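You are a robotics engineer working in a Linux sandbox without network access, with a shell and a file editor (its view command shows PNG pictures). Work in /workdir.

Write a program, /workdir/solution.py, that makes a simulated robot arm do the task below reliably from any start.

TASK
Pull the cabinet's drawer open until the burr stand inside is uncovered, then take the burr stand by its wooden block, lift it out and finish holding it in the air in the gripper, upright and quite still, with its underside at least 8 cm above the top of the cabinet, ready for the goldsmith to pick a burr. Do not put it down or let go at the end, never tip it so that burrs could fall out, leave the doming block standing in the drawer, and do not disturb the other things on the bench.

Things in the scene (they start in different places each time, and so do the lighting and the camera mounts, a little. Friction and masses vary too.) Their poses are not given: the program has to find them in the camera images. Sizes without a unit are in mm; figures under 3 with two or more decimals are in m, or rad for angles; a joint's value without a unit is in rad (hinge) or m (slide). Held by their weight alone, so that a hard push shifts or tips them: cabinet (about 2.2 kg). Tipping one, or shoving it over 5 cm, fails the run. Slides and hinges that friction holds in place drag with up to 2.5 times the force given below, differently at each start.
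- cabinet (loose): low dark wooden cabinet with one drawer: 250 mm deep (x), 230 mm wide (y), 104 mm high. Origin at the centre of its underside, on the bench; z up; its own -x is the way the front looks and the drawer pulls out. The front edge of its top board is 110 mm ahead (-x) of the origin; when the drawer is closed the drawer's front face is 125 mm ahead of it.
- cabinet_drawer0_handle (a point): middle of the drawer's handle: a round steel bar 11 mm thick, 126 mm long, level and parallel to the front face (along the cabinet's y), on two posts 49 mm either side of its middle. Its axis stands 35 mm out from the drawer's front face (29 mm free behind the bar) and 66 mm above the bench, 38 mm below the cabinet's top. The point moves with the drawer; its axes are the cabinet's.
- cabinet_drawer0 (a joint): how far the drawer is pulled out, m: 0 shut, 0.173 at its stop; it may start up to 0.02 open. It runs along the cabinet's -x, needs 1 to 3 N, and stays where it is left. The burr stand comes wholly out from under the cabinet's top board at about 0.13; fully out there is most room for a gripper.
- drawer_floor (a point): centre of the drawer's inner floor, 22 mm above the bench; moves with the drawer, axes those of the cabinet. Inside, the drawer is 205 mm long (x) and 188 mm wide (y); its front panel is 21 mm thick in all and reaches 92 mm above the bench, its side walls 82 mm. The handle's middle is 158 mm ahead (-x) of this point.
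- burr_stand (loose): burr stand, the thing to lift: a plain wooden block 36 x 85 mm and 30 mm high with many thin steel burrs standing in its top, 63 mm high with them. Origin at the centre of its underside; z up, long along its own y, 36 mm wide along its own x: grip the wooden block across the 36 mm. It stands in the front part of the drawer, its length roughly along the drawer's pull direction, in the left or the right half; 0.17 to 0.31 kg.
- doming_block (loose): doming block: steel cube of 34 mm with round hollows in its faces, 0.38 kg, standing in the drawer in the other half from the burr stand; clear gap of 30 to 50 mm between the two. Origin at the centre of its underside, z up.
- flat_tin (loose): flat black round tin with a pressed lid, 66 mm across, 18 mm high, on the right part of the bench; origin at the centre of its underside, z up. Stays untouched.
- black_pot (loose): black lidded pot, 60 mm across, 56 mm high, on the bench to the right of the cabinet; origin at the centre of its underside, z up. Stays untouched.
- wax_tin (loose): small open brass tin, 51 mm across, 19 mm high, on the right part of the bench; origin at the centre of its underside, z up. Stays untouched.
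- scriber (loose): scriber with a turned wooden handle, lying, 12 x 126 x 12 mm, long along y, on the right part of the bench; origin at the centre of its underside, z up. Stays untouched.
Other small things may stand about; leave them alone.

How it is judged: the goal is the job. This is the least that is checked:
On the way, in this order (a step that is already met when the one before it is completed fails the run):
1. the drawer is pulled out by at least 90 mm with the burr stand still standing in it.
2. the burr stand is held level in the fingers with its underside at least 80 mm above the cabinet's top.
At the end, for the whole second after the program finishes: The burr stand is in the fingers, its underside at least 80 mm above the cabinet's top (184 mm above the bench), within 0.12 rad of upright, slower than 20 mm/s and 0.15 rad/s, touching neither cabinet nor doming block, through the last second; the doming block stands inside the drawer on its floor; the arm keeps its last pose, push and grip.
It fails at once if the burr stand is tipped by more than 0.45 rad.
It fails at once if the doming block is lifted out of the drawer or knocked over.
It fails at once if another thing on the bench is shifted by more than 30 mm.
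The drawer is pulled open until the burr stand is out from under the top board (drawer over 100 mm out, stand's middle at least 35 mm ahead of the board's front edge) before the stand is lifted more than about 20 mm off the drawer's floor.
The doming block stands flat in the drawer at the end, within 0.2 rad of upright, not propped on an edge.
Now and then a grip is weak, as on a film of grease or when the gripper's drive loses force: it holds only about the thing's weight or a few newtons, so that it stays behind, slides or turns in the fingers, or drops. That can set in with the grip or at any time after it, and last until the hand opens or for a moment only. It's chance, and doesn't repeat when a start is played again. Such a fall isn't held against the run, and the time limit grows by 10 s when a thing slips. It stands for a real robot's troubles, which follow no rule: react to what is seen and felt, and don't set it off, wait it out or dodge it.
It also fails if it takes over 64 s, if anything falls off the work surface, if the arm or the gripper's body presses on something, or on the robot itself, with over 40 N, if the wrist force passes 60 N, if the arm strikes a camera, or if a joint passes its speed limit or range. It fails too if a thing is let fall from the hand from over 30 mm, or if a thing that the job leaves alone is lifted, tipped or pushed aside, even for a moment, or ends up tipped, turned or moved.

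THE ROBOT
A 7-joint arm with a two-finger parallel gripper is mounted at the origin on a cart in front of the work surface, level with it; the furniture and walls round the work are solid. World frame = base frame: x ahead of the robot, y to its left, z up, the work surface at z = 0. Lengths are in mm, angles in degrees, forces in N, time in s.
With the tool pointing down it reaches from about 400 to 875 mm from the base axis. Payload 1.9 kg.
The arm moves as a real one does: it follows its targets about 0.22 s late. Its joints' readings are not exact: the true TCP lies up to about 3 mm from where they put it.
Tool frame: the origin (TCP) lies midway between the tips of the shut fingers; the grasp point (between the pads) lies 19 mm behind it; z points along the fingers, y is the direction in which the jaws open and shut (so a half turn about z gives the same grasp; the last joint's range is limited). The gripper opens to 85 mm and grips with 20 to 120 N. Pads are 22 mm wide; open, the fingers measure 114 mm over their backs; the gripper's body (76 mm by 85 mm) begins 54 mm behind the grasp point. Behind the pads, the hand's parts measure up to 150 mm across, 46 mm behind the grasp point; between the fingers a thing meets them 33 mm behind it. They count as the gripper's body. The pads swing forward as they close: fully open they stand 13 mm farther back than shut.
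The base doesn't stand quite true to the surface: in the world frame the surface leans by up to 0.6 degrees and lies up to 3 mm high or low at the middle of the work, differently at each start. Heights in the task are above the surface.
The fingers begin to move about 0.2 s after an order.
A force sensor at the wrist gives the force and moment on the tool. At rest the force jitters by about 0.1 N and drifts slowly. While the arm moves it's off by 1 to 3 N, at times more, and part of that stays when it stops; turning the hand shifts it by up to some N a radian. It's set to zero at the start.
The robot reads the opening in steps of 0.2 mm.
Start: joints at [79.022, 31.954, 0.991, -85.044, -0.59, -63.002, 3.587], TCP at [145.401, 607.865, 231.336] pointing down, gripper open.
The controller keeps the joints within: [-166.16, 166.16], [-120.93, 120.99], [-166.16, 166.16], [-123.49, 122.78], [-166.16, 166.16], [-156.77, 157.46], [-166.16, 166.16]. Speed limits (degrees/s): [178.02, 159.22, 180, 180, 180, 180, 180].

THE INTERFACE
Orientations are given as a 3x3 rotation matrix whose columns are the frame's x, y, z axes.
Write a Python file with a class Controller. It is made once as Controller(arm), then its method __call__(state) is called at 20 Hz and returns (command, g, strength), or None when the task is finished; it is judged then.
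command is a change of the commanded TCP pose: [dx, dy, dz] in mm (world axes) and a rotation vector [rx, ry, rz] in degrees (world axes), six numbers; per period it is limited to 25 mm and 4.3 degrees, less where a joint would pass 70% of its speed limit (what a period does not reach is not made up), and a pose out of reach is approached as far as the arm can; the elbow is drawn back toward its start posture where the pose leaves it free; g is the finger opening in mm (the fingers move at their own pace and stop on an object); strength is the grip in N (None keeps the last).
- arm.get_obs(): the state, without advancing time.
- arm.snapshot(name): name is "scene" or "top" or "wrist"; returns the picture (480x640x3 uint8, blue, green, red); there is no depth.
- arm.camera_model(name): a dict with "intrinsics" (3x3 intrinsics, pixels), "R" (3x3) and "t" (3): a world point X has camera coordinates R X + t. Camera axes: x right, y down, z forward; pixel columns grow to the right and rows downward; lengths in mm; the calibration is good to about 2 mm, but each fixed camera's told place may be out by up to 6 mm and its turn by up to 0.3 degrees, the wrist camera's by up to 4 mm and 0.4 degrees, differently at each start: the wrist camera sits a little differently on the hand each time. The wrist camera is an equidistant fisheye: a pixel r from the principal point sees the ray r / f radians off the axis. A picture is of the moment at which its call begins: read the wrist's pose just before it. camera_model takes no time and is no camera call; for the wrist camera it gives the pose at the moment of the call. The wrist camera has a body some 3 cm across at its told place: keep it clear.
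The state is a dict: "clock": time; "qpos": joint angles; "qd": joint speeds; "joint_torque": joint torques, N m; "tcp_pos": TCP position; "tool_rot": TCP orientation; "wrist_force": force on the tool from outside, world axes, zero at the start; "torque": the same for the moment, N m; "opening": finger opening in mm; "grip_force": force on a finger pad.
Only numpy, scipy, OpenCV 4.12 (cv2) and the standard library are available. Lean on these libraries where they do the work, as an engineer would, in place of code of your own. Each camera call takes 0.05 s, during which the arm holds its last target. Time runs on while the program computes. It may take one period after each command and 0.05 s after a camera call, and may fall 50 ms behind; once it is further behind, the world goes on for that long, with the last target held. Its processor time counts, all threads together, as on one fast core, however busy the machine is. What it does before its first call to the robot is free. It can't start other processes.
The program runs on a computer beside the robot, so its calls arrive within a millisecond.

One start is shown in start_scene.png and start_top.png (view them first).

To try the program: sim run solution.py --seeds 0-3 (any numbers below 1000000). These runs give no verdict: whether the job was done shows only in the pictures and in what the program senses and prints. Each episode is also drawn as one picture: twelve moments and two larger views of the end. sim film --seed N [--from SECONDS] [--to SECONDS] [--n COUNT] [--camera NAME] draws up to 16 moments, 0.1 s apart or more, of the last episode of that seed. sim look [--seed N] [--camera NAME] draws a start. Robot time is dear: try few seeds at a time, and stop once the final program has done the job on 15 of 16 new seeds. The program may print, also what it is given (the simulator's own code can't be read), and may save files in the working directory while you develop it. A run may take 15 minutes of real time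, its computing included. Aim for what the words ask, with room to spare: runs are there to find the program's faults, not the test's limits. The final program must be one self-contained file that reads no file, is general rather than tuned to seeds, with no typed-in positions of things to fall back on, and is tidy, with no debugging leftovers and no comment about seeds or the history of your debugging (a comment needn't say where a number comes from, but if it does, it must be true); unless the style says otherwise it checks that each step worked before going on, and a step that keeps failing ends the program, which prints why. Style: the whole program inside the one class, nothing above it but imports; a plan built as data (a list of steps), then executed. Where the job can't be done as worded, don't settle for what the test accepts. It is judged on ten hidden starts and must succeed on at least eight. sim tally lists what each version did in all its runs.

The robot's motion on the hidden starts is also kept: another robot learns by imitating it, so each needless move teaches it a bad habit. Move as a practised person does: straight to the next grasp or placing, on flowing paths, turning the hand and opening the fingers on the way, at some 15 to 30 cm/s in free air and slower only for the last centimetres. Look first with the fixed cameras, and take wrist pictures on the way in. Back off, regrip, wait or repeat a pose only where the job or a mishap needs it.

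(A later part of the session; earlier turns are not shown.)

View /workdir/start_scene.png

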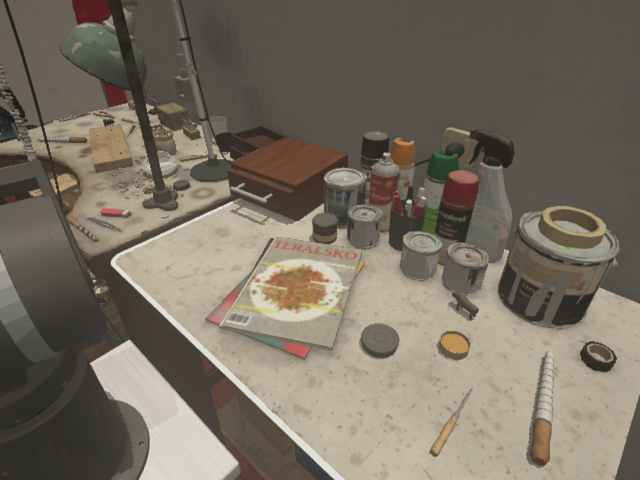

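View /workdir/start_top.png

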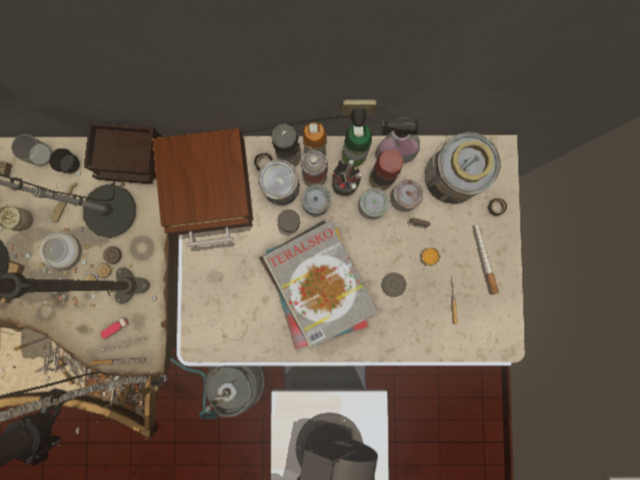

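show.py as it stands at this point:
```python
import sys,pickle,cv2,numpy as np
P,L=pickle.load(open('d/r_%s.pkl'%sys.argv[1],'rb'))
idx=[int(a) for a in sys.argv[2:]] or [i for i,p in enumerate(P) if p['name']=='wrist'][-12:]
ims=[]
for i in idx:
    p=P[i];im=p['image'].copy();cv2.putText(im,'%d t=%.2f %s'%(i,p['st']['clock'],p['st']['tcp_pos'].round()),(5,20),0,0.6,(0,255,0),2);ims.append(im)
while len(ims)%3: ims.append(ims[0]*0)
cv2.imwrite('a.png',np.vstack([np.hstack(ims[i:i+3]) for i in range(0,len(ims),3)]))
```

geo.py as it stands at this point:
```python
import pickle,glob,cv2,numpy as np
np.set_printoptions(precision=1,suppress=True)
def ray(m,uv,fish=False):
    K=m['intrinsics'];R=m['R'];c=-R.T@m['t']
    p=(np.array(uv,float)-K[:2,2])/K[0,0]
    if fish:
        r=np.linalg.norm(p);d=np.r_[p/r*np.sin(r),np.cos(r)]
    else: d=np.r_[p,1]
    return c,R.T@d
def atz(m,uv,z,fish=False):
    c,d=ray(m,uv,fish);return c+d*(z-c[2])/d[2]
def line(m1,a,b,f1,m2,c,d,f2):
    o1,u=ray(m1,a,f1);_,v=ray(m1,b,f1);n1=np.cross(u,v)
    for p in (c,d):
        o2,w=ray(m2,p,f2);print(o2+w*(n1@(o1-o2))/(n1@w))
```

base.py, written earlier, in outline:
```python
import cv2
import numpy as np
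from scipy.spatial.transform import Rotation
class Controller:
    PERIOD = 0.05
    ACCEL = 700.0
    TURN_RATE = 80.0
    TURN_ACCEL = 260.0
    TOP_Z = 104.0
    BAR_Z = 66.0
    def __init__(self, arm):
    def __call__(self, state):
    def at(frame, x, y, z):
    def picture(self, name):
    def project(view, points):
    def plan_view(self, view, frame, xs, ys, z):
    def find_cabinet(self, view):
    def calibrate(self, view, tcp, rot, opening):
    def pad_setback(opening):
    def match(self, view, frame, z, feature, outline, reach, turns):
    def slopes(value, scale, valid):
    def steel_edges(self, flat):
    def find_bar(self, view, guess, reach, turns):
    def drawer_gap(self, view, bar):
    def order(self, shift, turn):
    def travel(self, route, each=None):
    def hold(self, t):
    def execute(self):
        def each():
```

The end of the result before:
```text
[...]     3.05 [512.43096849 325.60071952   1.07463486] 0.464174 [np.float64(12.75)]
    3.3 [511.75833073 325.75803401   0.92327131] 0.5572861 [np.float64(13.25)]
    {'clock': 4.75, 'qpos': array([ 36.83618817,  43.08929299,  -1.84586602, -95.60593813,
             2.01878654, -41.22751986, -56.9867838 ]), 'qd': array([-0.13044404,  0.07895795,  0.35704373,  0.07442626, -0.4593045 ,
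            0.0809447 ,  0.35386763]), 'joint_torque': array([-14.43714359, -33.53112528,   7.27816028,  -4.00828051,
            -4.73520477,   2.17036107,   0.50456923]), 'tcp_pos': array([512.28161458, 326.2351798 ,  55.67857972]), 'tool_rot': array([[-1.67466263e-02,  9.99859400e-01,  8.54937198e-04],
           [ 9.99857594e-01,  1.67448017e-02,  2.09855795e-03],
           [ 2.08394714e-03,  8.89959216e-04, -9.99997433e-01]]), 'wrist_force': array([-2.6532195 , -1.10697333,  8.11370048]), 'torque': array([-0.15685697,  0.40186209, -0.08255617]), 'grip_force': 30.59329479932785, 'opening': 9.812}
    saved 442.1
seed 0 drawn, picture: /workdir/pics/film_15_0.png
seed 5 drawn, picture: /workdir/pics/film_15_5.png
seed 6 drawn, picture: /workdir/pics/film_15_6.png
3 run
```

```bash
cd /workdir; cat > log.py <<'E'
import sys,pickle,numpy as np
np.set_printoptions(precision=1,suppress=True)
P,L=pickle.load(open('d/r_%s.pkl'%sys.argv[1],'rb'))
for s in L:
    if float(sys.argv[2])<=s['clock']<=float(sys.argv[3]): print('%.2f'%s['clock'],s['cmd'],s['tcp_pos'],s['wrist_force'],s['g'],'%.1f %.1f'%(s['opening'],s['grip_force']))
E
python3 log.py 448.1 3.3 10; python3 show.py 448.1
```

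View /workdir/a.png

```text
3.30 [518.4 306.3 100.4] [514.6 307.7 123. ] [-1.2  0.1 -0.4] 28 28.1 0.0
3.40 [518.6 306.3  95.9] [517.7 307.8 116.1] [-1.1 -0.2  0.2] 28 28.1 0.0
3.45 [518.9 306.2  91.4] [518.8 308.1 112.9] [-1.2  0.1  0.4] 28 28.1 0.0
3.50 [519.1 306.2  86.9] [519.9 308.6 110. ] [-0.8  0.5 -0.2] 28 28.1 0.0
3.55 [519.3 306.2  82.4] [521.2 309.3 107.1] [-0.8 -0.1 -0.3] 28 28.1 0.0
3.60 [519.5 306.2  77.9] [522.5 309.9 103.9] [-0.5  0.6 -0.1] 28 28.1 0.0
3.65 [519.8 306.1  73.4] [522.8 309.8  99.8] [-0.9  0.2 -0.2] 28 28.1 0.0
3.70 [520.  306.1  68.9] [522.1 309.1  95. ] [-0.8 -0.1  0.2] 28 28.1 0.0
3.75 [520.2 306.1  64.4] [521.5 308.5  90. ] [-0.9  0.2 -0.5] 28 28.1 0.0
3.80 [520.4 306.   60.1] [521.1 307.9  85.1] [-0.6 -0.3  0.3] 28 28.1 0.0
3.85 [520.6 306.   56.9] [520.9 307.6  80.3] [-0.5 -0.1  0.3] 28 28.1 0.0
3.90 [520.7 306.   54.6] [520.9 307.3  75.6] [-0.6 -0.2 -0.6] 28 28.1 0.0
3.95 [520.7 306.   54. ] [520.8 307.   71. ] [-0.9  0.4 -0.3] 28 28.1 0.0
4.00 [520.7 306.   54. ] [520.8 306.8  66.8] [-1.4  0.6 -0.2] 28 28.1 0.0
4.05 [520.7 306.   54. ] [520.7 306.6  63. ] [-0.7  0.3 -0.3] 28 28.1 0.0
4.10 [520.7 306.   54. ] [520.6 306.4  60. ] [-0.7 -0.1 -0.4] 28 28.1 0.0
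4.15 [520.7 306.   54. ] [520.6 306.3  57.9] [-0.7  0.1 -0.3] 28 28.1 0.0
4.20 [520.7 306.   54. ] [520.6 306.3  56.7] [-0.6  0.2  0. ] 28 28.1 0.0
4.25 [520.7 306.   54. ] [520.8 306.3  56.1] [-0.5  0.1  0.1] 0 28.1 0.0
4.30 [520.7 306.   54. ] [520.9 306.4  55.9] [-0.5  0.2 -0.1] 0 28.1 0.0
4.35 [520.7 306.   54. ] [521.  306.4  55.8] [-0.6  0.  -0.2] 0 28.1 0.0
4.40 [520.7 306.   54. ] [521.1 306.5  55.7] [-0.8  0.2 -0.1] 0 28.1 0.0
4.45 [520.7 306.   54. ] [521.1 306.5  55.6] [-0.6  0.2 -0.3] 0 28.1 0.0
4.50 [520.7 306.   54. ] [521.1 306.5  55.6] [-0.5  0.2 -0.2] 0 22.1 0.0
4.55 [520.7 306.   54. ] [521.  306.5  55.5] [-0.6  0.2 -0.1] 0 14.7 0.0
4.60 [520.7 306.   54. ] [521.2 306.5  55.6] [-1.8 -0.3  2.7] 0 9.8 29.9
4.65 [520.7 306.   54. ] [521.2 306.5  55.5] [-2.5 -0.5  5.6] 0 9.8 30.3
4.70 [520.7 306.   54. ] [521.2 306.5  55.5] [-3.  -0.5  6.6] 0 9.8 30.3
4.75 [520.7 306.   54. ] [521.3 306.5  55.5] [-2.9 -0.7  7.2] 0 9.8 30.4
4.80 [519.  305.8  54. ] [521.3 306.5  55.5] [-2.8 -0.5  7.5] 0 9.8 30.4
4.85 [515.5 305.4  54. ] [521.3 306.5  55.5] [-2.8 -0.7  8.1] 0 9.8 30.5
4.90 [510.3 304.8  54. ] [521.3 306.5  55.5] [-2.7 -0.9  8.4] 0 9.8 30.5
4.95 [503.3 304.1  54. ] [521.3 306.5  55.4] [-1.   2.1 18.9] 0 9.8 31.5
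5.00 [496.4 303.3  54. ] [521.3 306.5  55.1] [-0.9  5.5 39.6] 0 9.8 33.4
5.05 [489.4 302.5  54. ] [520.9 306.3  54.8] [ 1.3 11.6 39.8] 0 9.8 33.4
5.15 [482.5 301.7  54. ] [514.5 305.7  54.5] [-0.5  9.4 36.1] 0 9.8 33.1
5.20 [475.5 300.9  54. ] [509.7 305.2  54.4] [ 0.6  6.4 35.3] 0 9.8 33.0
5.25 [468.5 300.1  54. ] [504.7 304.7  54.1] [ 1.6  1.4 33.2] 0 9.8 32.8
5.30 [461.6 299.4  54. ] [499.2 304.1  53.7] [ 1.2  4.9 28.7] 0 9.8 32.5
5.35 [454.6 298.6  54. ] [493.6 303.4  53.4] [ 1.9  4.7 28. ] 0 9.8 32.4
5.40 [447.7 297.8  54. ] [487.1 302.7  53.1] [ 0.4  5.4 23.8] 0 9.8 32.2
5.50 [440.7 297.   54. ] [473.8 301.3  52.7] [-0.6  4.4 20.3] 0 9.8 31.8
5.55 [433.8 296.2  54. ] [467.9 300.7  52.7] [ 0.3  4.6 19.8] 0 9.8 31.7
5.60 [426.8 295.5  54. ] [462.7 300.1  52.7] [ 0.8  4.5 17.9] 0 9.8 31.6
5.65 [419.8 294.7  54. ] [457.1 299.4  52.5] [ 1.   3.9 16.6] 0 9.8 31.4
5.70 [412.9 293.9  54. ] [451.  298.5  52.2] [ 1.4  3.2 15.1] 0 9.8 31.2
5.75 [405.9 293.1  54. ] [444.5 297.6  52.1] [ 1.5  3.  14. ] 0 9.8 31.1
5.85 [399.  292.3  54. ] [431.1 296.1  51.9] [ 0.6  2.8 11.2] 0 9.8 30.9
5.90 [392.  291.5  54. ] [425.4 295.4  52. ] [ 0.7  1.5 11.3] 0 9.8 30.8
5.95 [385.6 290.8  54. ] [420.1 294.8  52. ] [ 2.3  2.2 10.2] 0 9.8 30.7
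6.00 [380.1 290.2  54. ] [414.6 294.2  51.9] [2.4 3.3 9.4] 0 9.8 30.7
6.05 [375.6 289.7  54. ] [408.6 293.5  51.8] [1.5 2.9 8.5] 0 9.8 30.6
6.10 [372.1 289.3  54. ] [402.3 292.7  51.7] [1.6 3.  7.8] 0 9.8 30.5
6.20 [369.6 289.   54. ] [390.3 291.3  51.8] [0.5 1.8 6.8] 0 9.8 30.4
6.25 [368.4 288.9  54. ] [385.6 290.8  51.9] [0.1 1.5 6.2] 0 9.8 30.4
6.30 [368.4 288.9  54. ] [381.9 290.4  52. ] [0.5 1.3 5.8] 0 9.8 30.4
6.35 [368.4 288.9  54. ] [378.6 290.   51.9] [0.8 2.1 5.9] 0 9.8 30.3
6.40 [368.4 288.9  54. ] [375.8 289.7  51.9] [0.6 2.1 5.1] 0 9.8 30.3
6.45 [368.4 288.9  54. ] [373.7 289.4  51.9] [0.5 2.  5.2] 0 9.8 30.3
6.50 [368.4 288.9  54. ] [372.3 289.2  51.9] [0.3 1.9 5.2] 0 9.8 30.3
6.55 [368.4 288.9  54. ] [371.4 289.   51.9] [0.5 1.7 5. ] 28 9.8 30.3
6.75 [368.4 288.9  54. ] [370.1 288.7  51.7] [1.2 2.2 5.1] 28 9.8 30.2
6.80 [368.4 288.9  54. ] [369.8 288.7  51.8] [0.7 2.2 4.7] 28 9.8 30.2
6.85 [368.4 288.9  54. ] [369.6 288.6  52.1] [1.1 2.3 4.6] 28 9.8 30.1
6.90 [368.4 288.9  54. ] [369.5 288.6  52.7] [0.7 2.3 5.1] 28 9.8 30.1
6.95 [368.4 288.9  54. ] [369.2 288.4  53.1] [-0.8  0.5  0.3] 28 15.6 0.0
7.00 [368.4 288.9  55.8] [368.8 288.3  53.4] [-1.   0.3  0. ] 28 23.0 0.0
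7.05 [368.4 288.9  59.2] [368.6 288.5  53.7] [-0.8  0.   0. ] 28 27.9 0.0
7.10 [368.4 288.9  64.5] [368.5 288.7  54. ] [-0.9  0.5  0. ] 28 28.1 0.0
7.15 [368.4 288.9  71.5] [368.6 288.9  54.6] [-0.9  0.4 -0. ] 28 28.1 0.0
7.25 [368.4 288.9  80.2] [367.5 288.2  57.6] [-0.8  0.3 -0.8] 28 28.1 0.0
7.30 [368.4 288.9  89.5] [366.8 287.6  59.9] [-0.5 -0.  -0.6] 28 28.1 0.0
7.35 [368.4 288.9  97.8] [365.7 286.8  63. ] [-0.1  0.1 -0.2] 28 28.1 0.0
7.40 [368.4 288.9 105.2] [364.1 285.7  67.1] [-1.4 -0.4 -0.3] 28 28.1 0.0
7.45 [369.8 289.  111.5] [363.7 285.7  73.1] [-1.1  0.3 -0.8] 28 28.1 0.0
7.50 [372.4 289.3 116.7] [364.1 286.6  80.3] [-0.6  0.5  0.1] 28 28.1 0.0
7.60 [376.4 289.8 120.6] [364.8 288.1  95.2] [-0.6  0.3 -0.1] 28 28.1 0.0
7.65 [381.6 290.4 123.4] [365.6 288.5 101.5] [-1.4 -0.2  0.1] 28 28.1 0.0
7.70 [387.8 291.1 125.1] [367.3 288.9 106.9] [-1.1  0.4 -0.3] 28 28.1 0.0
7.75 [394.  291.8 126.8] [369.7 289.4 111.7] [-1.6  0.3  0.4] 28 28.1 0.0
7.80 [400.3 292.5 128.6] [373.2 289.7 115.9] [-0.8  0.7  0.3] 28 28.1 0.0
7.85 [406.5 293.2 130.3] [377.8 289.5 119.6] [-0.5  0.3 -0.2] 28 28.1 0.0
7.95 [412.7 293.9 132. ] [388.4 290.5 127.3] [-0.8  0.5  0.9] 28 28.1 0.0
8.00 [418.9 294.6 133.7] [393.  290.9 129.6] [-0.9 -0.1  0.3] 28 28.1 0.0
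8.05 [425.2 295.3 135.5] [397.2 291.3 131.2] [-0.6  0.6 -0.5] 28 28.1 0.0
8.10 [431.4 296.  137.2] [401.7 291.8 132.8] [-0.3  0.3  0.4] 28 28.1 0.0
8.15 [437.6 296.7 138.9] [406.8 292.4 134.4] [-1.1 -0.5 -0.1] 28 28.1 0.0
8.20 [443.9 297.4 140.6] [412.4 293.  136. ] [-0.9  0.4  0.3] 28 28.1 0.0
8.30 [450.1 298.1 142.4] [424.  294.  139.1] [ 1.  -0.3  0.2] 28 28.1 0.0
8.35 [456.3 298.8 144.1] [429.  294.4 140.3] [-0.1 -1.1  0.5] 28 28.1 0.0
8.40 [462.3 299.4 145.7] [433.5 294.9 141.6] [ 0.1 -0.3  0.6] 28 28.1 0.0
8.45 [467.4 300.  147.1] [438.3 295.6 143.1] [-0.5 -0.2  0.3] 28 28.1 0.0
8.50 [471.6 300.5 148.3] [443.7 296.3 144.8] [0.5 0.1 0. ] 28 28.1 0.0
8.55 [474.8 300.8 149.2] [449.3 296.9 146.5] [ 0.8 -0.6 -0.2] 28 28.1 0.0
8.65 [477.  301.1 149.8] [460.1 297.9 149.3] [ 1.2 -1.9 -0.5] 28 28.1 0.0
8.70 [477.7 301.2 150. ] [464.3 298.1 150.2] [ 1.1 -1.2  0.4] 28 28.1 0.0
8.75 [477.7 301.2 150. ] [467.6 298.5 151. ] [ 2.  -0.3  0.1] 28 28.1 0.0
8.80 [477.7 301.2 150. ] [470.5 298.9 151.9] [ 1.7 -0.5 -0.3] 28 28.1 0.0
8.85 [477.7 301.2 150. ] [473.  299.2 152.6] [ 0.7 -0.4 -0.5] 28 28.1 0.0
8.90 [477.7 301.2 150. ] [474.8 299.3 153.1] [ 1.4 -1.5 -0.3] 28 28.1 0.0
9.00 [477.7 301.2 150. ] [476.8 299.4 153.7] [ 1.1 -1.6  0.6] 28 28.1 0.0
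9.05 [477.7 301.2 150. ] [477.3 299.5 153.8] [ 0.7 -1.7 -0. ] 28 28.1 0.0
9.10 [477.7 301.2 150. ] [477.6 299.6 154. ] [ 0.9 -1.3 -0.1] 28 28.1 0.0
9.15 [477.7 301.2 150. ] [477.7 299.7 154.1] [ 1.6 -1.2  0.2] 52 28.1 0.0
9.20 [477.7 301.2 150. ] [477.9 299.7 154.2] [ 1.4 -1.7 -0. ] 52 28.1 0.0
9.25 [477.7 301.2 150. ] [478.  299.7 154.2] [ 1.3 -1.4  0.3] 52 28.1 0.0
9.30 [477.7 301.2 150. ] [478.  299.8 154.2] [ 1.4 -1.5  0. ] 52 28.1 0.0
9.35 [477.7 301.2 150. ] [478.  299.8 154.2] [ 1.7 -1.4  0. ] 52 28.1 0.0
9.40 [477.7 301.2 150. ] [477.9 300.  154.2] [ 1.4 -2.1  0.6] 52 33.9 0.0
9.45 [477.7 301.2 150. ] [477.3 301.2 153.6] [ 1.4 -1.7  0.5] 52 41.3 0.0
9.50 [477.7 301.2 150. ] [476.7 302.6 152.7] [ 1.2 -1.3 -0.2] 52 48.6 0.0
9.55 [477.7 301.2 150. ] [476.6 303.2 151.9] [ 1.5 -1.5 -0.2] 52 52.0 0.0
9.60 [477.7 301.2 150. ] [476.9 303.6 151.1] [ 1.6 -1.7  0.1] 52 52.0 0.0
9.65 [477.7 301.2 150. ] [477.9 303.9 150.9] [ 1.5 -2.  -0. ] 52 52.0 0.0
9.70 [477.7 301.2 150. ] [479.  304.1 151.2] [ 1.4 -1.8 -0.1] 52 52.0 0.0
```

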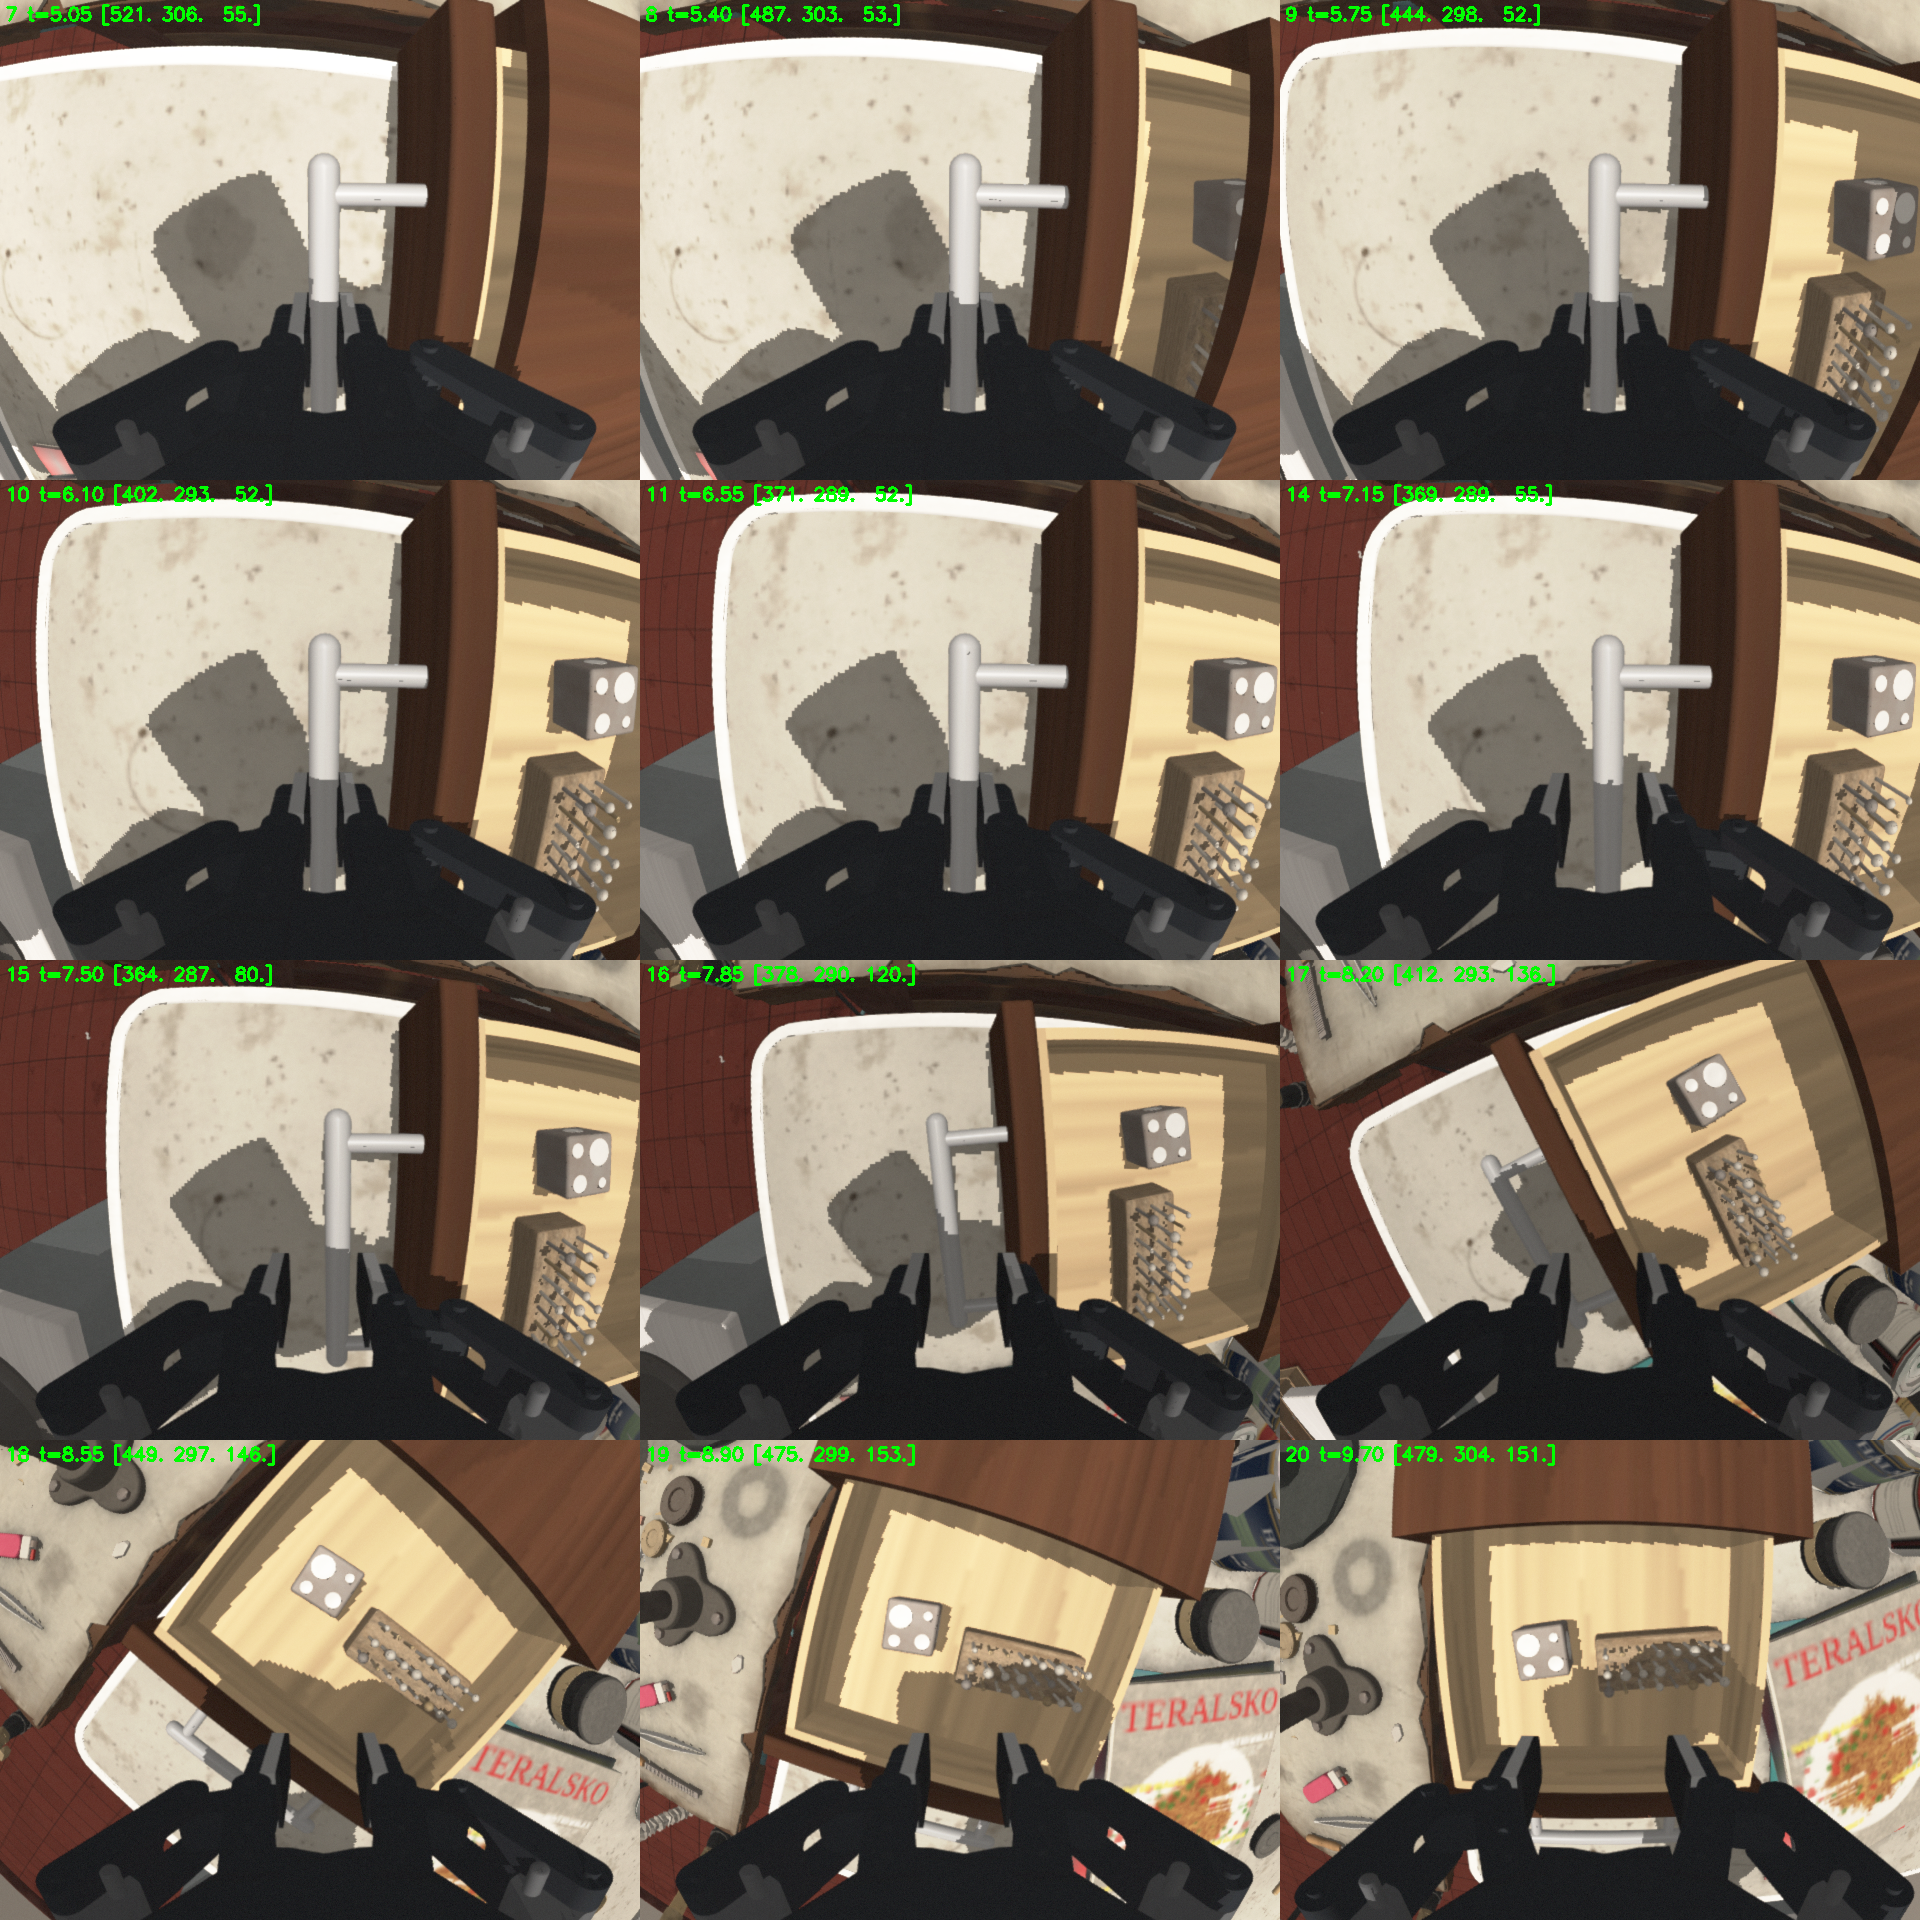

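```bash
cd /workdir; python3 -c "
import pickle,cv2,numpy as np
rows=[]
for t in ('448.1','424.5','442.1'):
    P,L=pickle.load(open('d/r_%s.pkl'%t,'rb'))
    top=[p for p in P if p['name']=='top'][1]['image']
    rows.append(np.hstack([P[16]['image'],P[-3]['image'],cv2.resize(top[190:350,100:313],(640,480),interpolation=cv2.INTER_CUBIC)]))
cv2.imwrite('a.png',np.vstack(rows))"
```

View /workdir/a.png

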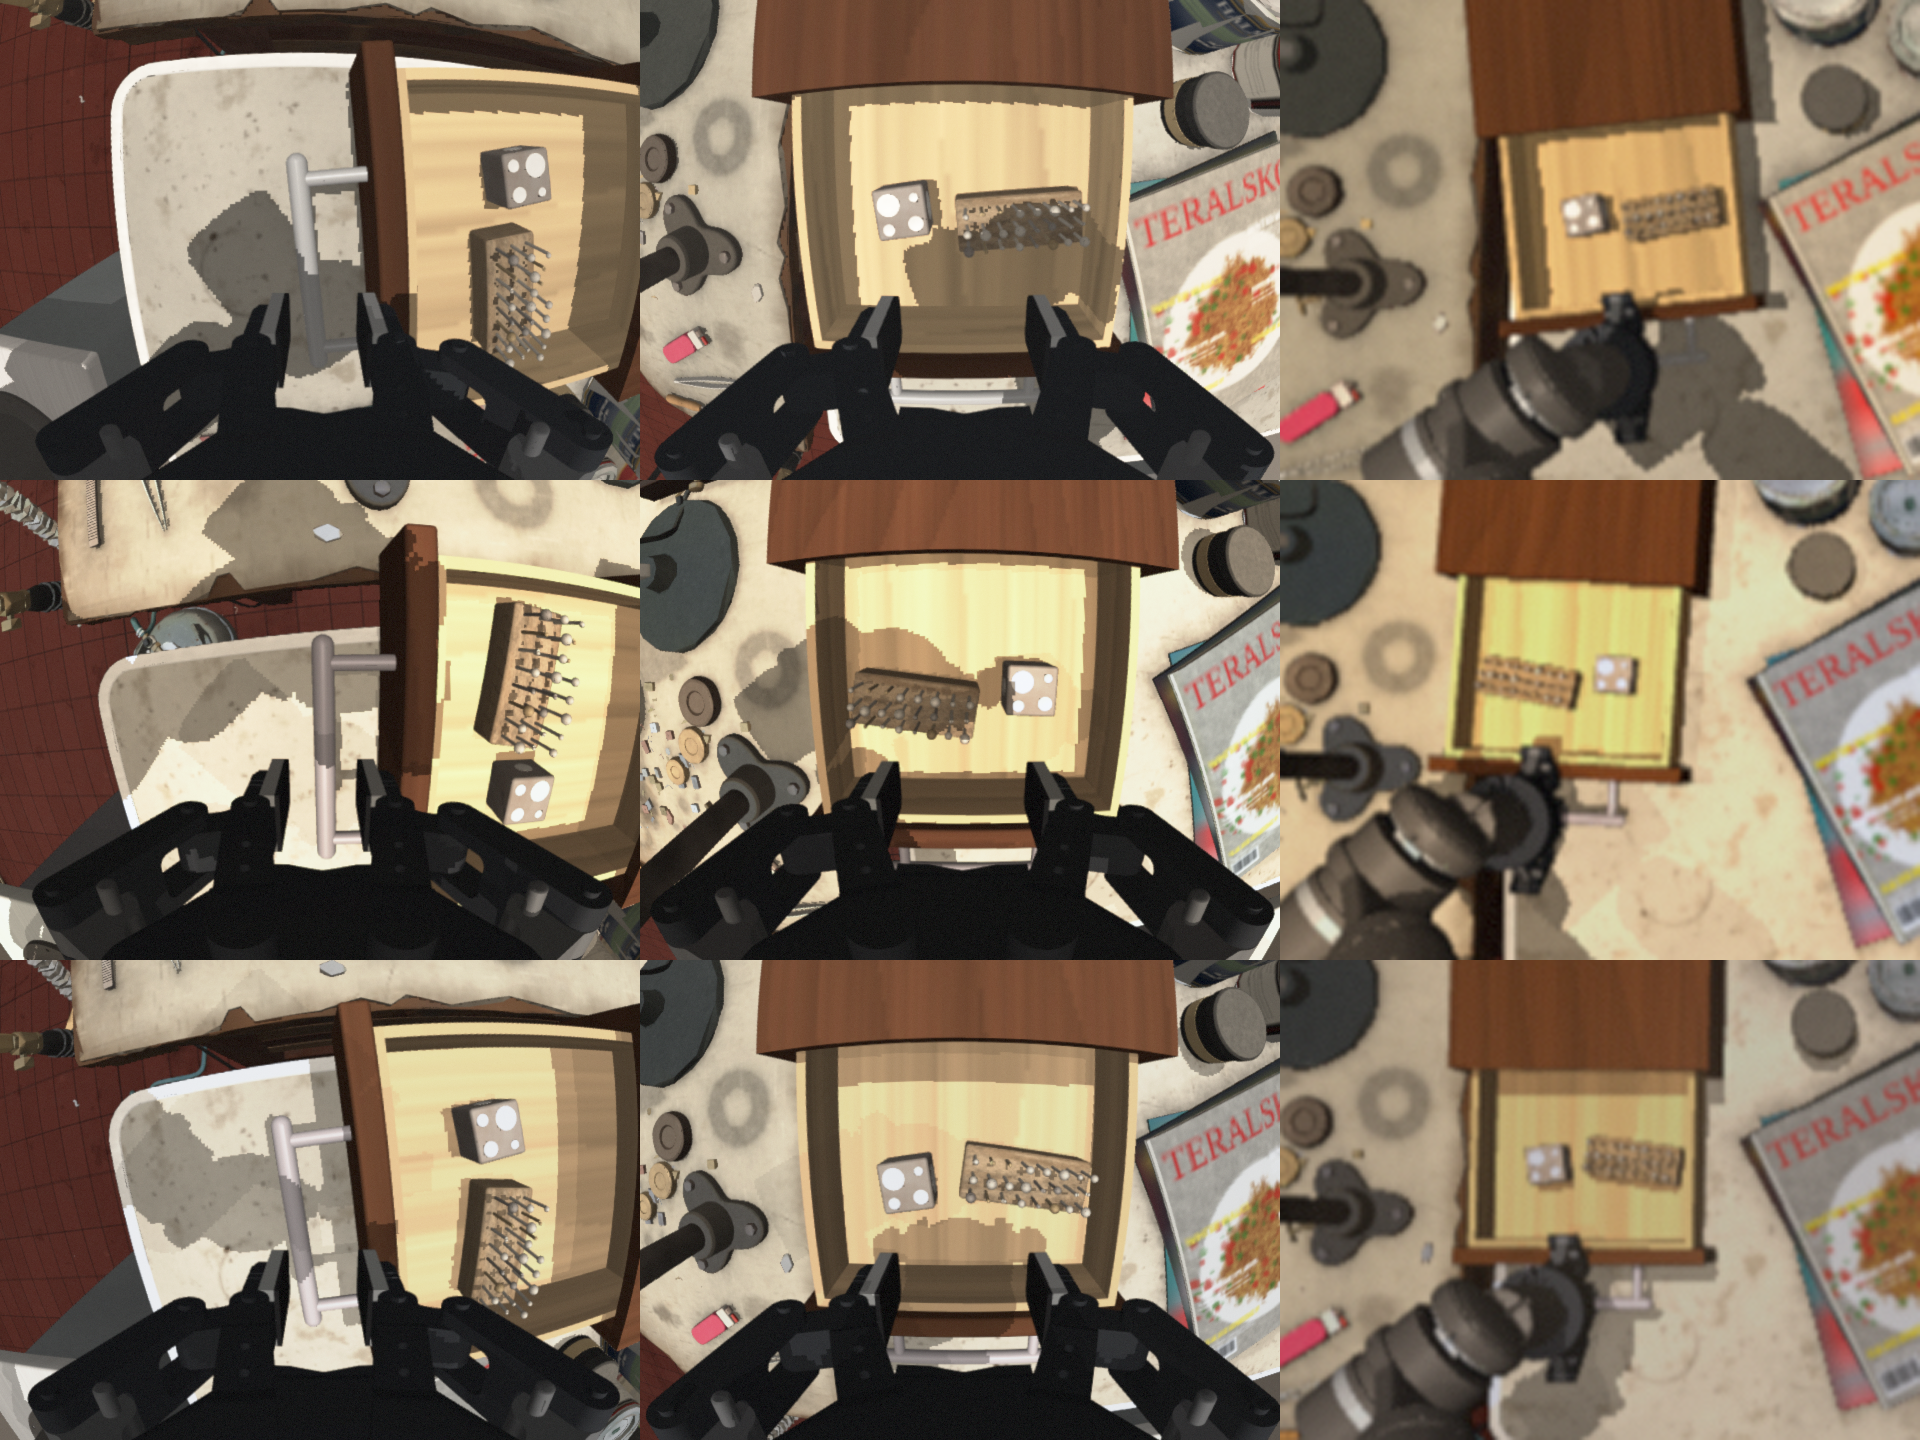

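```bash
cd /workdir; cat > t3.py <<'E'
from geo import *
import base
c=base.Controller.__new__(base.Controller)
rows=[]
for tag in ('448.1','424.5','442.1'):
    P,L=pickle.load(open('d/r_%s.pkl'%tag,'rb'))
    b=P[11]['est']['bar'];fr=np.r_[P[11]['st']['tcp_pos'][:2],b[2]]
    r=[]
    for i in (12,15,16,18):
        f=c.plan_view(P[i],fr,np.arange(50,180,.6),np.arange(-100,100,.6),52).transpose(1,0,2)[::-1]
        g=cv2.GaussianBlur(f.astype(np.float32),(0,0),1)+3
        k=lambda a:cv2.cvtColor(np.clip(a,0,255).astype(np.uint8),8)
        r.append(np.hstack([f,k(255+800*np.log(g[...,1]/g[...,2]))]))
    rows.append(np.hstack(r))
cv2.imwrite('a.png',np.vstack(rows))
E
python3 t3.py
```

View /workdir/a.png

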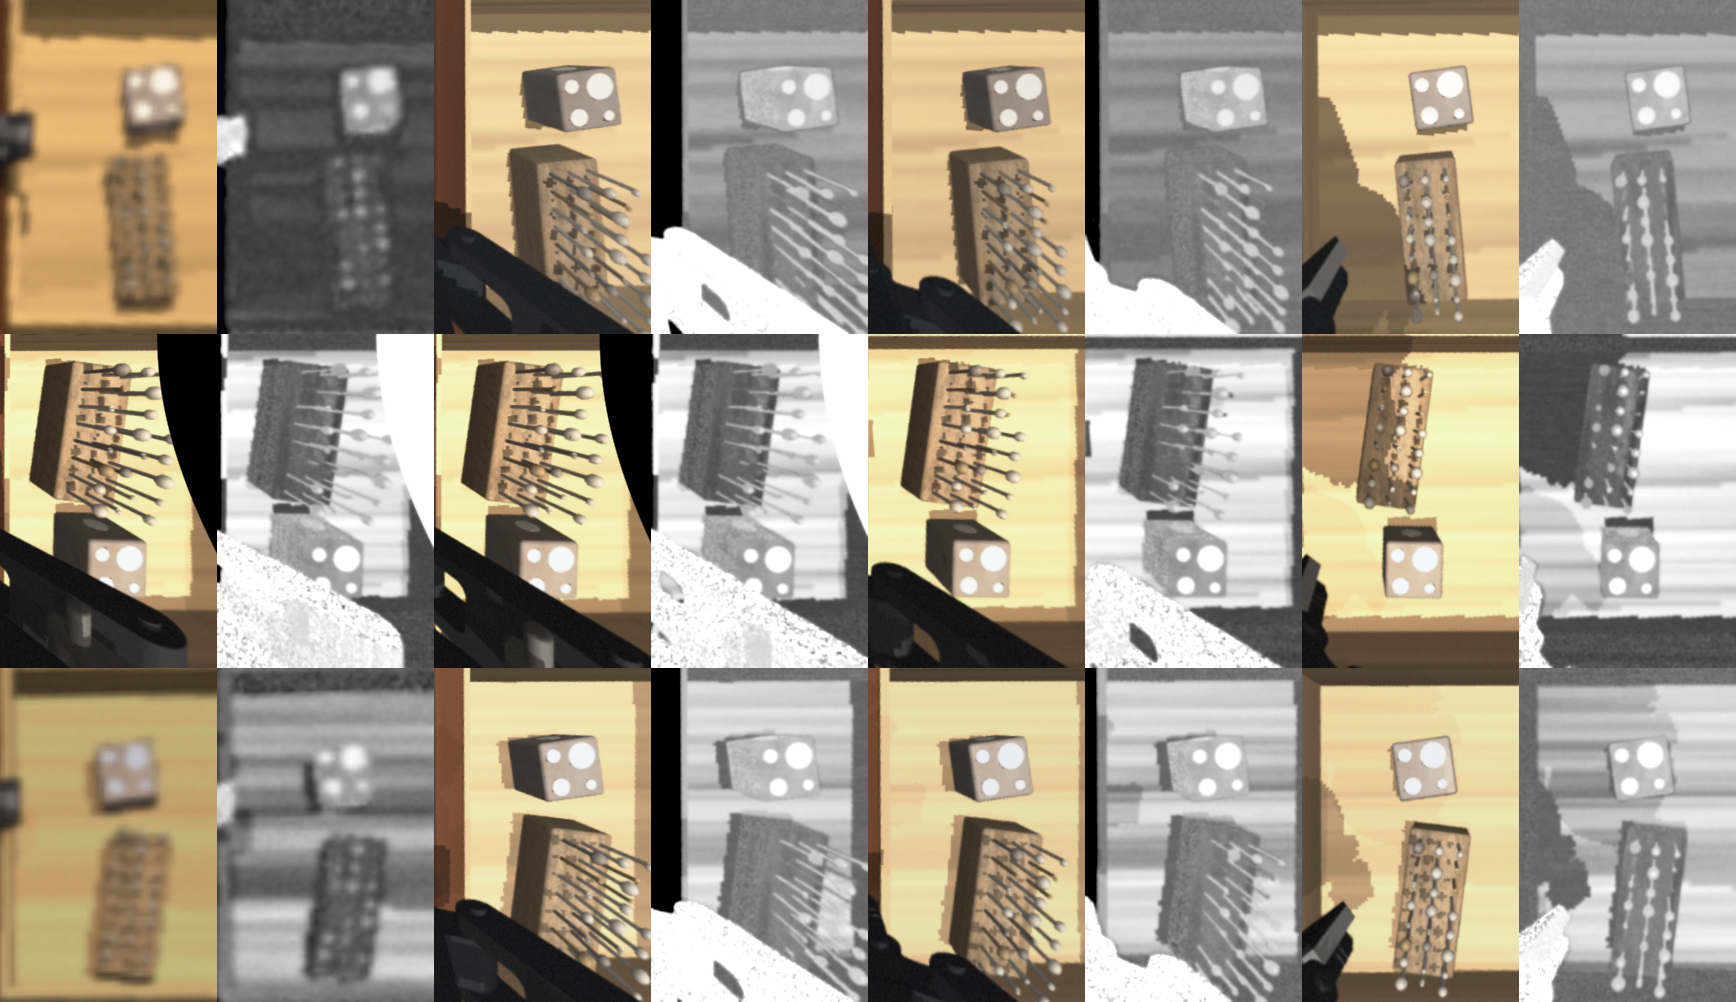

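```bash
cd /workdir; python3 -c "
import pickle,numpy as np
np.set_printoptions(precision=2,suppress=True,linewidth=200)
for t in ('448.1','442.1'):
  P,L=pickle.load(open('d/r_%s.pkl'%t,'rb'))
  for s in L[-34:]: print('%.2f'%s['clock'],s['tcp_pos']-s['cmd'],s['qpos'],s['g'],np.degrees(np.arctan2(s['tool_rot'][1,0],s['tool_rot'][0,0])).round(1))
  for p in P[-3:]: print(p['st']['clock'],p['st']['tcp_pos']-s['cmd'],p['st']['qpos'])
"
```

```text
7.85 [-28.72  -3.63 -10.65] [  47.11   28.88   -7.51 -113.08    5.87  -38.32  -55.36] 28 91.3
7.95 [-24.34  -3.4   -4.77] [  47.32   29.05   -8.76 -111.32    6.48  -39.76  -51.59] 28 86.3
8.00 [-25.92  -3.72  -4.18] [  47.43   29.28   -9.37 -110.51    6.89  -40.35  -49.72] 28 83.7
8.05 [-28.01  -4.02  -4.23] [  47.54   29.58   -9.96 -109.72    7.33  -40.95  -47.65] 28 81.0
8.10 [-29.72  -4.17  -4.4 ] [  47.67   29.94  -10.6  -108.84    7.82  -41.58  -45.32] 28 77.9
8.15 [-30.82  -4.28  -4.55] [  47.79   30.36  -11.3  -107.89    8.35  -42.23  -42.77] 28 74.6
8.20 [-31.48  -4.41  -4.66] [  47.91   30.82  -12.03 -106.87    8.89  -42.91  -40.03] 28 71.1
8.30 [-26.1   -4.05  -3.24] [  48.11   31.8   -13.49 -104.79    9.96  -44.27  -34.46] 28 63.9
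8.35 [-27.29  -4.38  -3.76] [  48.18   32.24  -14.1  -103.89   10.41  -44.84  -32.01] 28 60.8
8.40 [-28.81  -4.55  -4.16] [  48.24   32.65  -14.67 -103.04   10.86  -45.43  -29.5 ] 28 57.7
8.45 [-29.07  -4.44  -4.04] [  48.29   33.06  -15.24 -102.13   11.32  -46.06  -26.82] 28 54.4
8.50 [-27.87  -4.19  -3.51] [  48.32   33.5   -15.84 -101.14   11.79  -46.71  -23.98] 28 50.9
8.55 [-25.45  -3.91  -2.72] [  48.35   33.98  -16.47 -100.12   12.27  -47.38  -20.99] 28 47.2
8.65 [-16.9   -3.21  -0.52] [ 48.42  34.96 -17.72 -98.16  13.22 -48.64 -14.98] 28 40.0
8.70 [-13.43  -3.04   0.2 ] [ 48.47  35.38 -18.25 -97.39  13.62 -49.14 -12.36] 28 36.8
8.75 [-10.11  -2.7    1.04] [ 48.54  35.74 -18.74 -96.72  14.03 -49.6   -9.71] 28 33.7
8.80 [-7.19 -2.3   1.9 ] [ 48.64  36.07 -19.23 -96.12  14.44 -50.    -6.97] 28 30.5
8.85 [-4.72 -2.02  2.64] [ 48.78  36.37 -19.73 -95.61  14.85 -50.34  -4.19] 28 27.3
8.90 [-2.9  -1.88  3.15] [ 48.96  36.64 -20.22 -95.2   15.23 -50.62  -1.44] 28 24.2
9.00 [-0.94 -1.76  3.69] [ 49.32  37.04 -21.05 -94.68  15.89 -50.99   3.52] 28 18.6
9.05 [-0.46 -1.7   3.84] [ 49.46  37.18 -21.34 -94.52  16.13 -51.1    5.49] 28 16.5
9.10 [-0.18 -1.58  3.97] [ 49.58  37.27 -21.56 -94.41  16.31 -51.19   7.28] 28 14.5
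9.15 [ 0.   -1.47  4.09] [ 49.67  37.34 -21.73 -94.33  16.45 -51.25   8.95] 52 12.7
9.20 [ 0.15 -1.43  4.18] [ 49.73  37.38 -21.84 -94.28  16.54 -51.29  10.46] 52 11.1
9.25 [ 0.25 -1.43  4.23] [ 49.74  37.4  -21.87 -94.26  16.56 -51.3   11.74] 52 9.8
9.30 [ 0.26 -1.42  4.24] [ 49.74  37.4  -21.87 -94.26  16.56 -51.3   12.77] 52 8.8
9.35 [ 0.26 -1.42  4.25] [ 49.74  37.4  -21.87 -94.25  16.56 -51.3   13.57] 52 8.0
9.40 [ 0.17 -1.22  4.19] [ 49.74  37.4  -21.84 -94.25  16.56 -51.3   14.19] 52 7.4
9.45 [-0.44  0.01  3.61] [ 49.68  37.4  -21.64 -94.26  16.56 -51.3   14.68] 52 7.0
9.50 [-1.07  1.44  2.72] [ 49.53  37.4  -21.28 -94.26  16.44 -51.3   15.08] 52 6.8
9.55 [-1.18  2.02  1.86] [ 49.34  37.4  -20.88 -94.26  16.12 -51.3   15.41] 52 6.8
9.60 [-0.82  2.42  1.11] [ 49.11  37.39 -20.5  -94.26  15.83 -51.25  15.7 ] 52 6.8
9.65 [0.21 2.75 0.89] [ 48.88  37.34 -20.15 -94.26  15.54 -51.12  15.96] 52 6.8
9.70 [1.26 2.94 1.21] [ 48.64  37.24 -19.83 -94.26  15.26 -51.03  16.19] 52 6.7
9.7 [1.26 2.94 1.21] [ 48.64  37.24 -19.83 -94.26  15.26 -51.03  16.19]
9.75 [2.08 2.97 1.71] [ 48.42  37.1  -19.52 -94.29  14.99 -50.94  16.42]
9.8 [1.95 2.44 1.8 ] [ 48.21  36.96 -19.22 -94.42  14.74 -50.86  16.61]
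7.80 [-28.44  -0.77  -9.89] [  50.3    29.85   -7.12 -110.92    5.58  -39.44  -45.87] 28 85.7
7.85 [-29.36  -1.03  -7.61] [  50.34   29.87   -7.69 -110.13    5.75  -40.13  -44.09] 28 83.4
7.95 [-24.77  -0.84  -3.36] [  50.45   30.27   -9.08 -108.36    6.72  -41.46  -39.86] 28 77.4
8.00 [-26.24  -1.12  -3.45] [  50.5    30.58   -9.72 -107.58    7.15  -42.01  -37.86] 28 74.7
8.05 [-28.24  -1.29  -3.87] [  50.55   30.91  -10.32 -106.81    7.62  -42.57  -35.7 ] 28 71.8
8.10 [-29.87  -1.27  -4.17] [  50.61   31.27  -10.95 -105.98    8.12  -43.16  -33.33] 28 68.6
8.15 [-30.9   -1.25  -4.32] [  50.65   31.67  -11.64 -105.07    8.64  -43.78  -30.76] 28 65.2
8.20 [-31.5   -1.27  -4.39] [  50.69   32.1   -12.35 -104.11    9.18  -44.43  -28.02] 28 61.7
8.30 [-26.01  -1.4   -2.92] [  50.72   33.01  -13.78 -102.15   10.23  -45.73  -22.49] 28 54.5
8.35 [-26.95  -1.61  -3.36] [  50.72   33.43  -14.39 -101.31   10.67  -46.27  -20.07] 28 51.3
8.40 [-27.58  -1.59  -3.52] [  50.72   33.81  -14.94 -100.5    11.11  -46.84  -17.59] 28 48.2
8.45 [-27.04  -1.31  -3.17] [ 50.72  34.2  -15.49 -99.64  11.56 -47.44 -14.94] 28 44.9
8.50 [-25.13  -0.94  -2.42] [ 50.72  34.62 -16.08 -98.72  12.02 -48.05 -12.13] 28 41.5
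8.55 [-22.08  -0.68  -1.45] [ 50.72  35.06 -16.7  -97.79  12.5  -48.67  -9.17] 28 37.8
8.65 [-12.91  -0.94   0.85] [ 50.72  35.94 -17.94 -96.09  13.45 -49.78  -3.21] 28 30.5
8.70 [-9.03 -1.41  1.64] [ 50.72  36.31 -18.46 -95.44  13.85 -50.21  -0.64] 28 27.4
8.75 [-6.15 -1.6   2.32] [ 50.77  36.62 -18.94 -94.9   14.23 -50.58   1.93] 28 24.4
8.80 [-3.95 -1.58  2.94] [ 50.87  36.89 -19.4  -94.45  14.62 -50.89   4.53] 28 21.3
8.85 [-2.32 -1.54  3.44] [ 51.02  37.12 -19.85 -94.09  14.99 -51.13   7.14] 28 18.3
8.90 [-1.22 -1.54  3.8 ] [ 51.19  37.32 -20.28 -93.82  15.33 -51.33   9.68] 28 15.5
9.00 [-0.07 -1.52  4.2 ] [ 51.5   37.61 -20.95 -93.47  15.87 -51.59  14.19] 28 10.5
9.05 [ 0.21 -1.48  4.3 ] [ 51.62  37.71 -21.18 -93.36  16.05 -51.67  15.95] 28 8.6
9.10 [ 0.37 -1.41  4.38] [ 51.7   37.77 -21.34 -93.29  16.19 -51.72  17.53] 52 6.9
9.15 [ 0.47 -1.37  4.45] [ 51.75  37.81 -21.44 -93.25  16.26 -51.75  18.95] 52 5.4
9.20 [ 0.56 -1.35  4.5 ] [ 51.76  37.82 -21.46 -93.23  16.28 -51.77  20.17] 52 4.2
9.25 [ 0.56 -1.34  4.5 ] [ 51.76  37.82 -21.46 -93.23  16.28 -51.77  21.14] 52 3.2
9.30 [ 0.57 -1.33  4.5 ] [ 51.76  37.82 -21.46 -93.23  16.28 -51.77  21.9 ] 52 2.4
9.35 [ 0.44 -1.12  4.43] [ 51.76  37.82 -21.43 -93.23  16.28 -51.77  22.49] 52 1.9
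9.40 [-0.25  0.16  3.82] [ 51.69  37.82 -21.21 -93.23  16.28 -51.77  22.96] 52 1.5
9.45 [-0.97  1.61  2.9 ] [ 51.55  37.82 -20.85 -93.23  16.16 -51.77  23.34] 52 1.3
9.50 [-1.09  2.2   2.06] [ 51.35  37.82 -20.45 -93.23  15.84 -51.77  23.66] 52 1.3
9.55 [-0.76  2.57  1.27] [ 51.13  37.82 -20.07 -93.23  15.55 -51.72  23.94] 52 1.3
9.60 [0.24 2.89 0.93] [ 50.9   37.78 -19.73 -93.23  15.26 -51.59  24.2 ] 52 1.3
9.65 [1.27 3.1  1.17] [ 50.67  37.69 -19.4  -93.23  14.98 -51.5   24.43] 52 1.2
9.65 [1.27 3.1  1.17] [ 50.67  37.69 -19.4  -93.23  14.98 -51.5   24.43]
9.7 [1.93 3.02 1.53] [ 50.45  37.56 -19.09 -93.28  14.71 -51.41  24.65]
9.75 [1.7  2.39 1.57] [ 50.24  37.42 -18.8  -93.43  14.47 -51.34  24.84]
```

```bash
cd /workdir; cat > t4.py <<'E'
import pickle,numpy as np
from scipy.optimize import nnls
np.set_printoptions(precision=2,suppress=True,linewidth=200)
A=[];b=[]
for t in ('448.1','442.1','424.5'):
  P,L=pickle.load(open('d/r_%s.pkl'%t,'rb'))
  T=np.array([s['clock'] for s in L]);C=np.array([s['cmd'] for s in L])
  for s in L[15:]:
    idx=np.searchsorted(T,s['clock']-0.05*np.arange(1,15)+1e-6)-1
    for k in range(3): A.append(C[idx,k]-s['cmd'][k]);b.append(s['tcp_pos'][k]-s['cmd'][k])
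A=np.array(A);b=np.array(b);w=nnls(A,b)[0];print(w,w.sum(),np.std(A@w-b))
E
python3 t4.py
```

```text
[0.33 0.08 0.22 0.15 0.08 0.13 0.15 0.   0.07 0.   0.07 0.   0.   0.  ] 1.3128563932370838 1.7970981844279887
```

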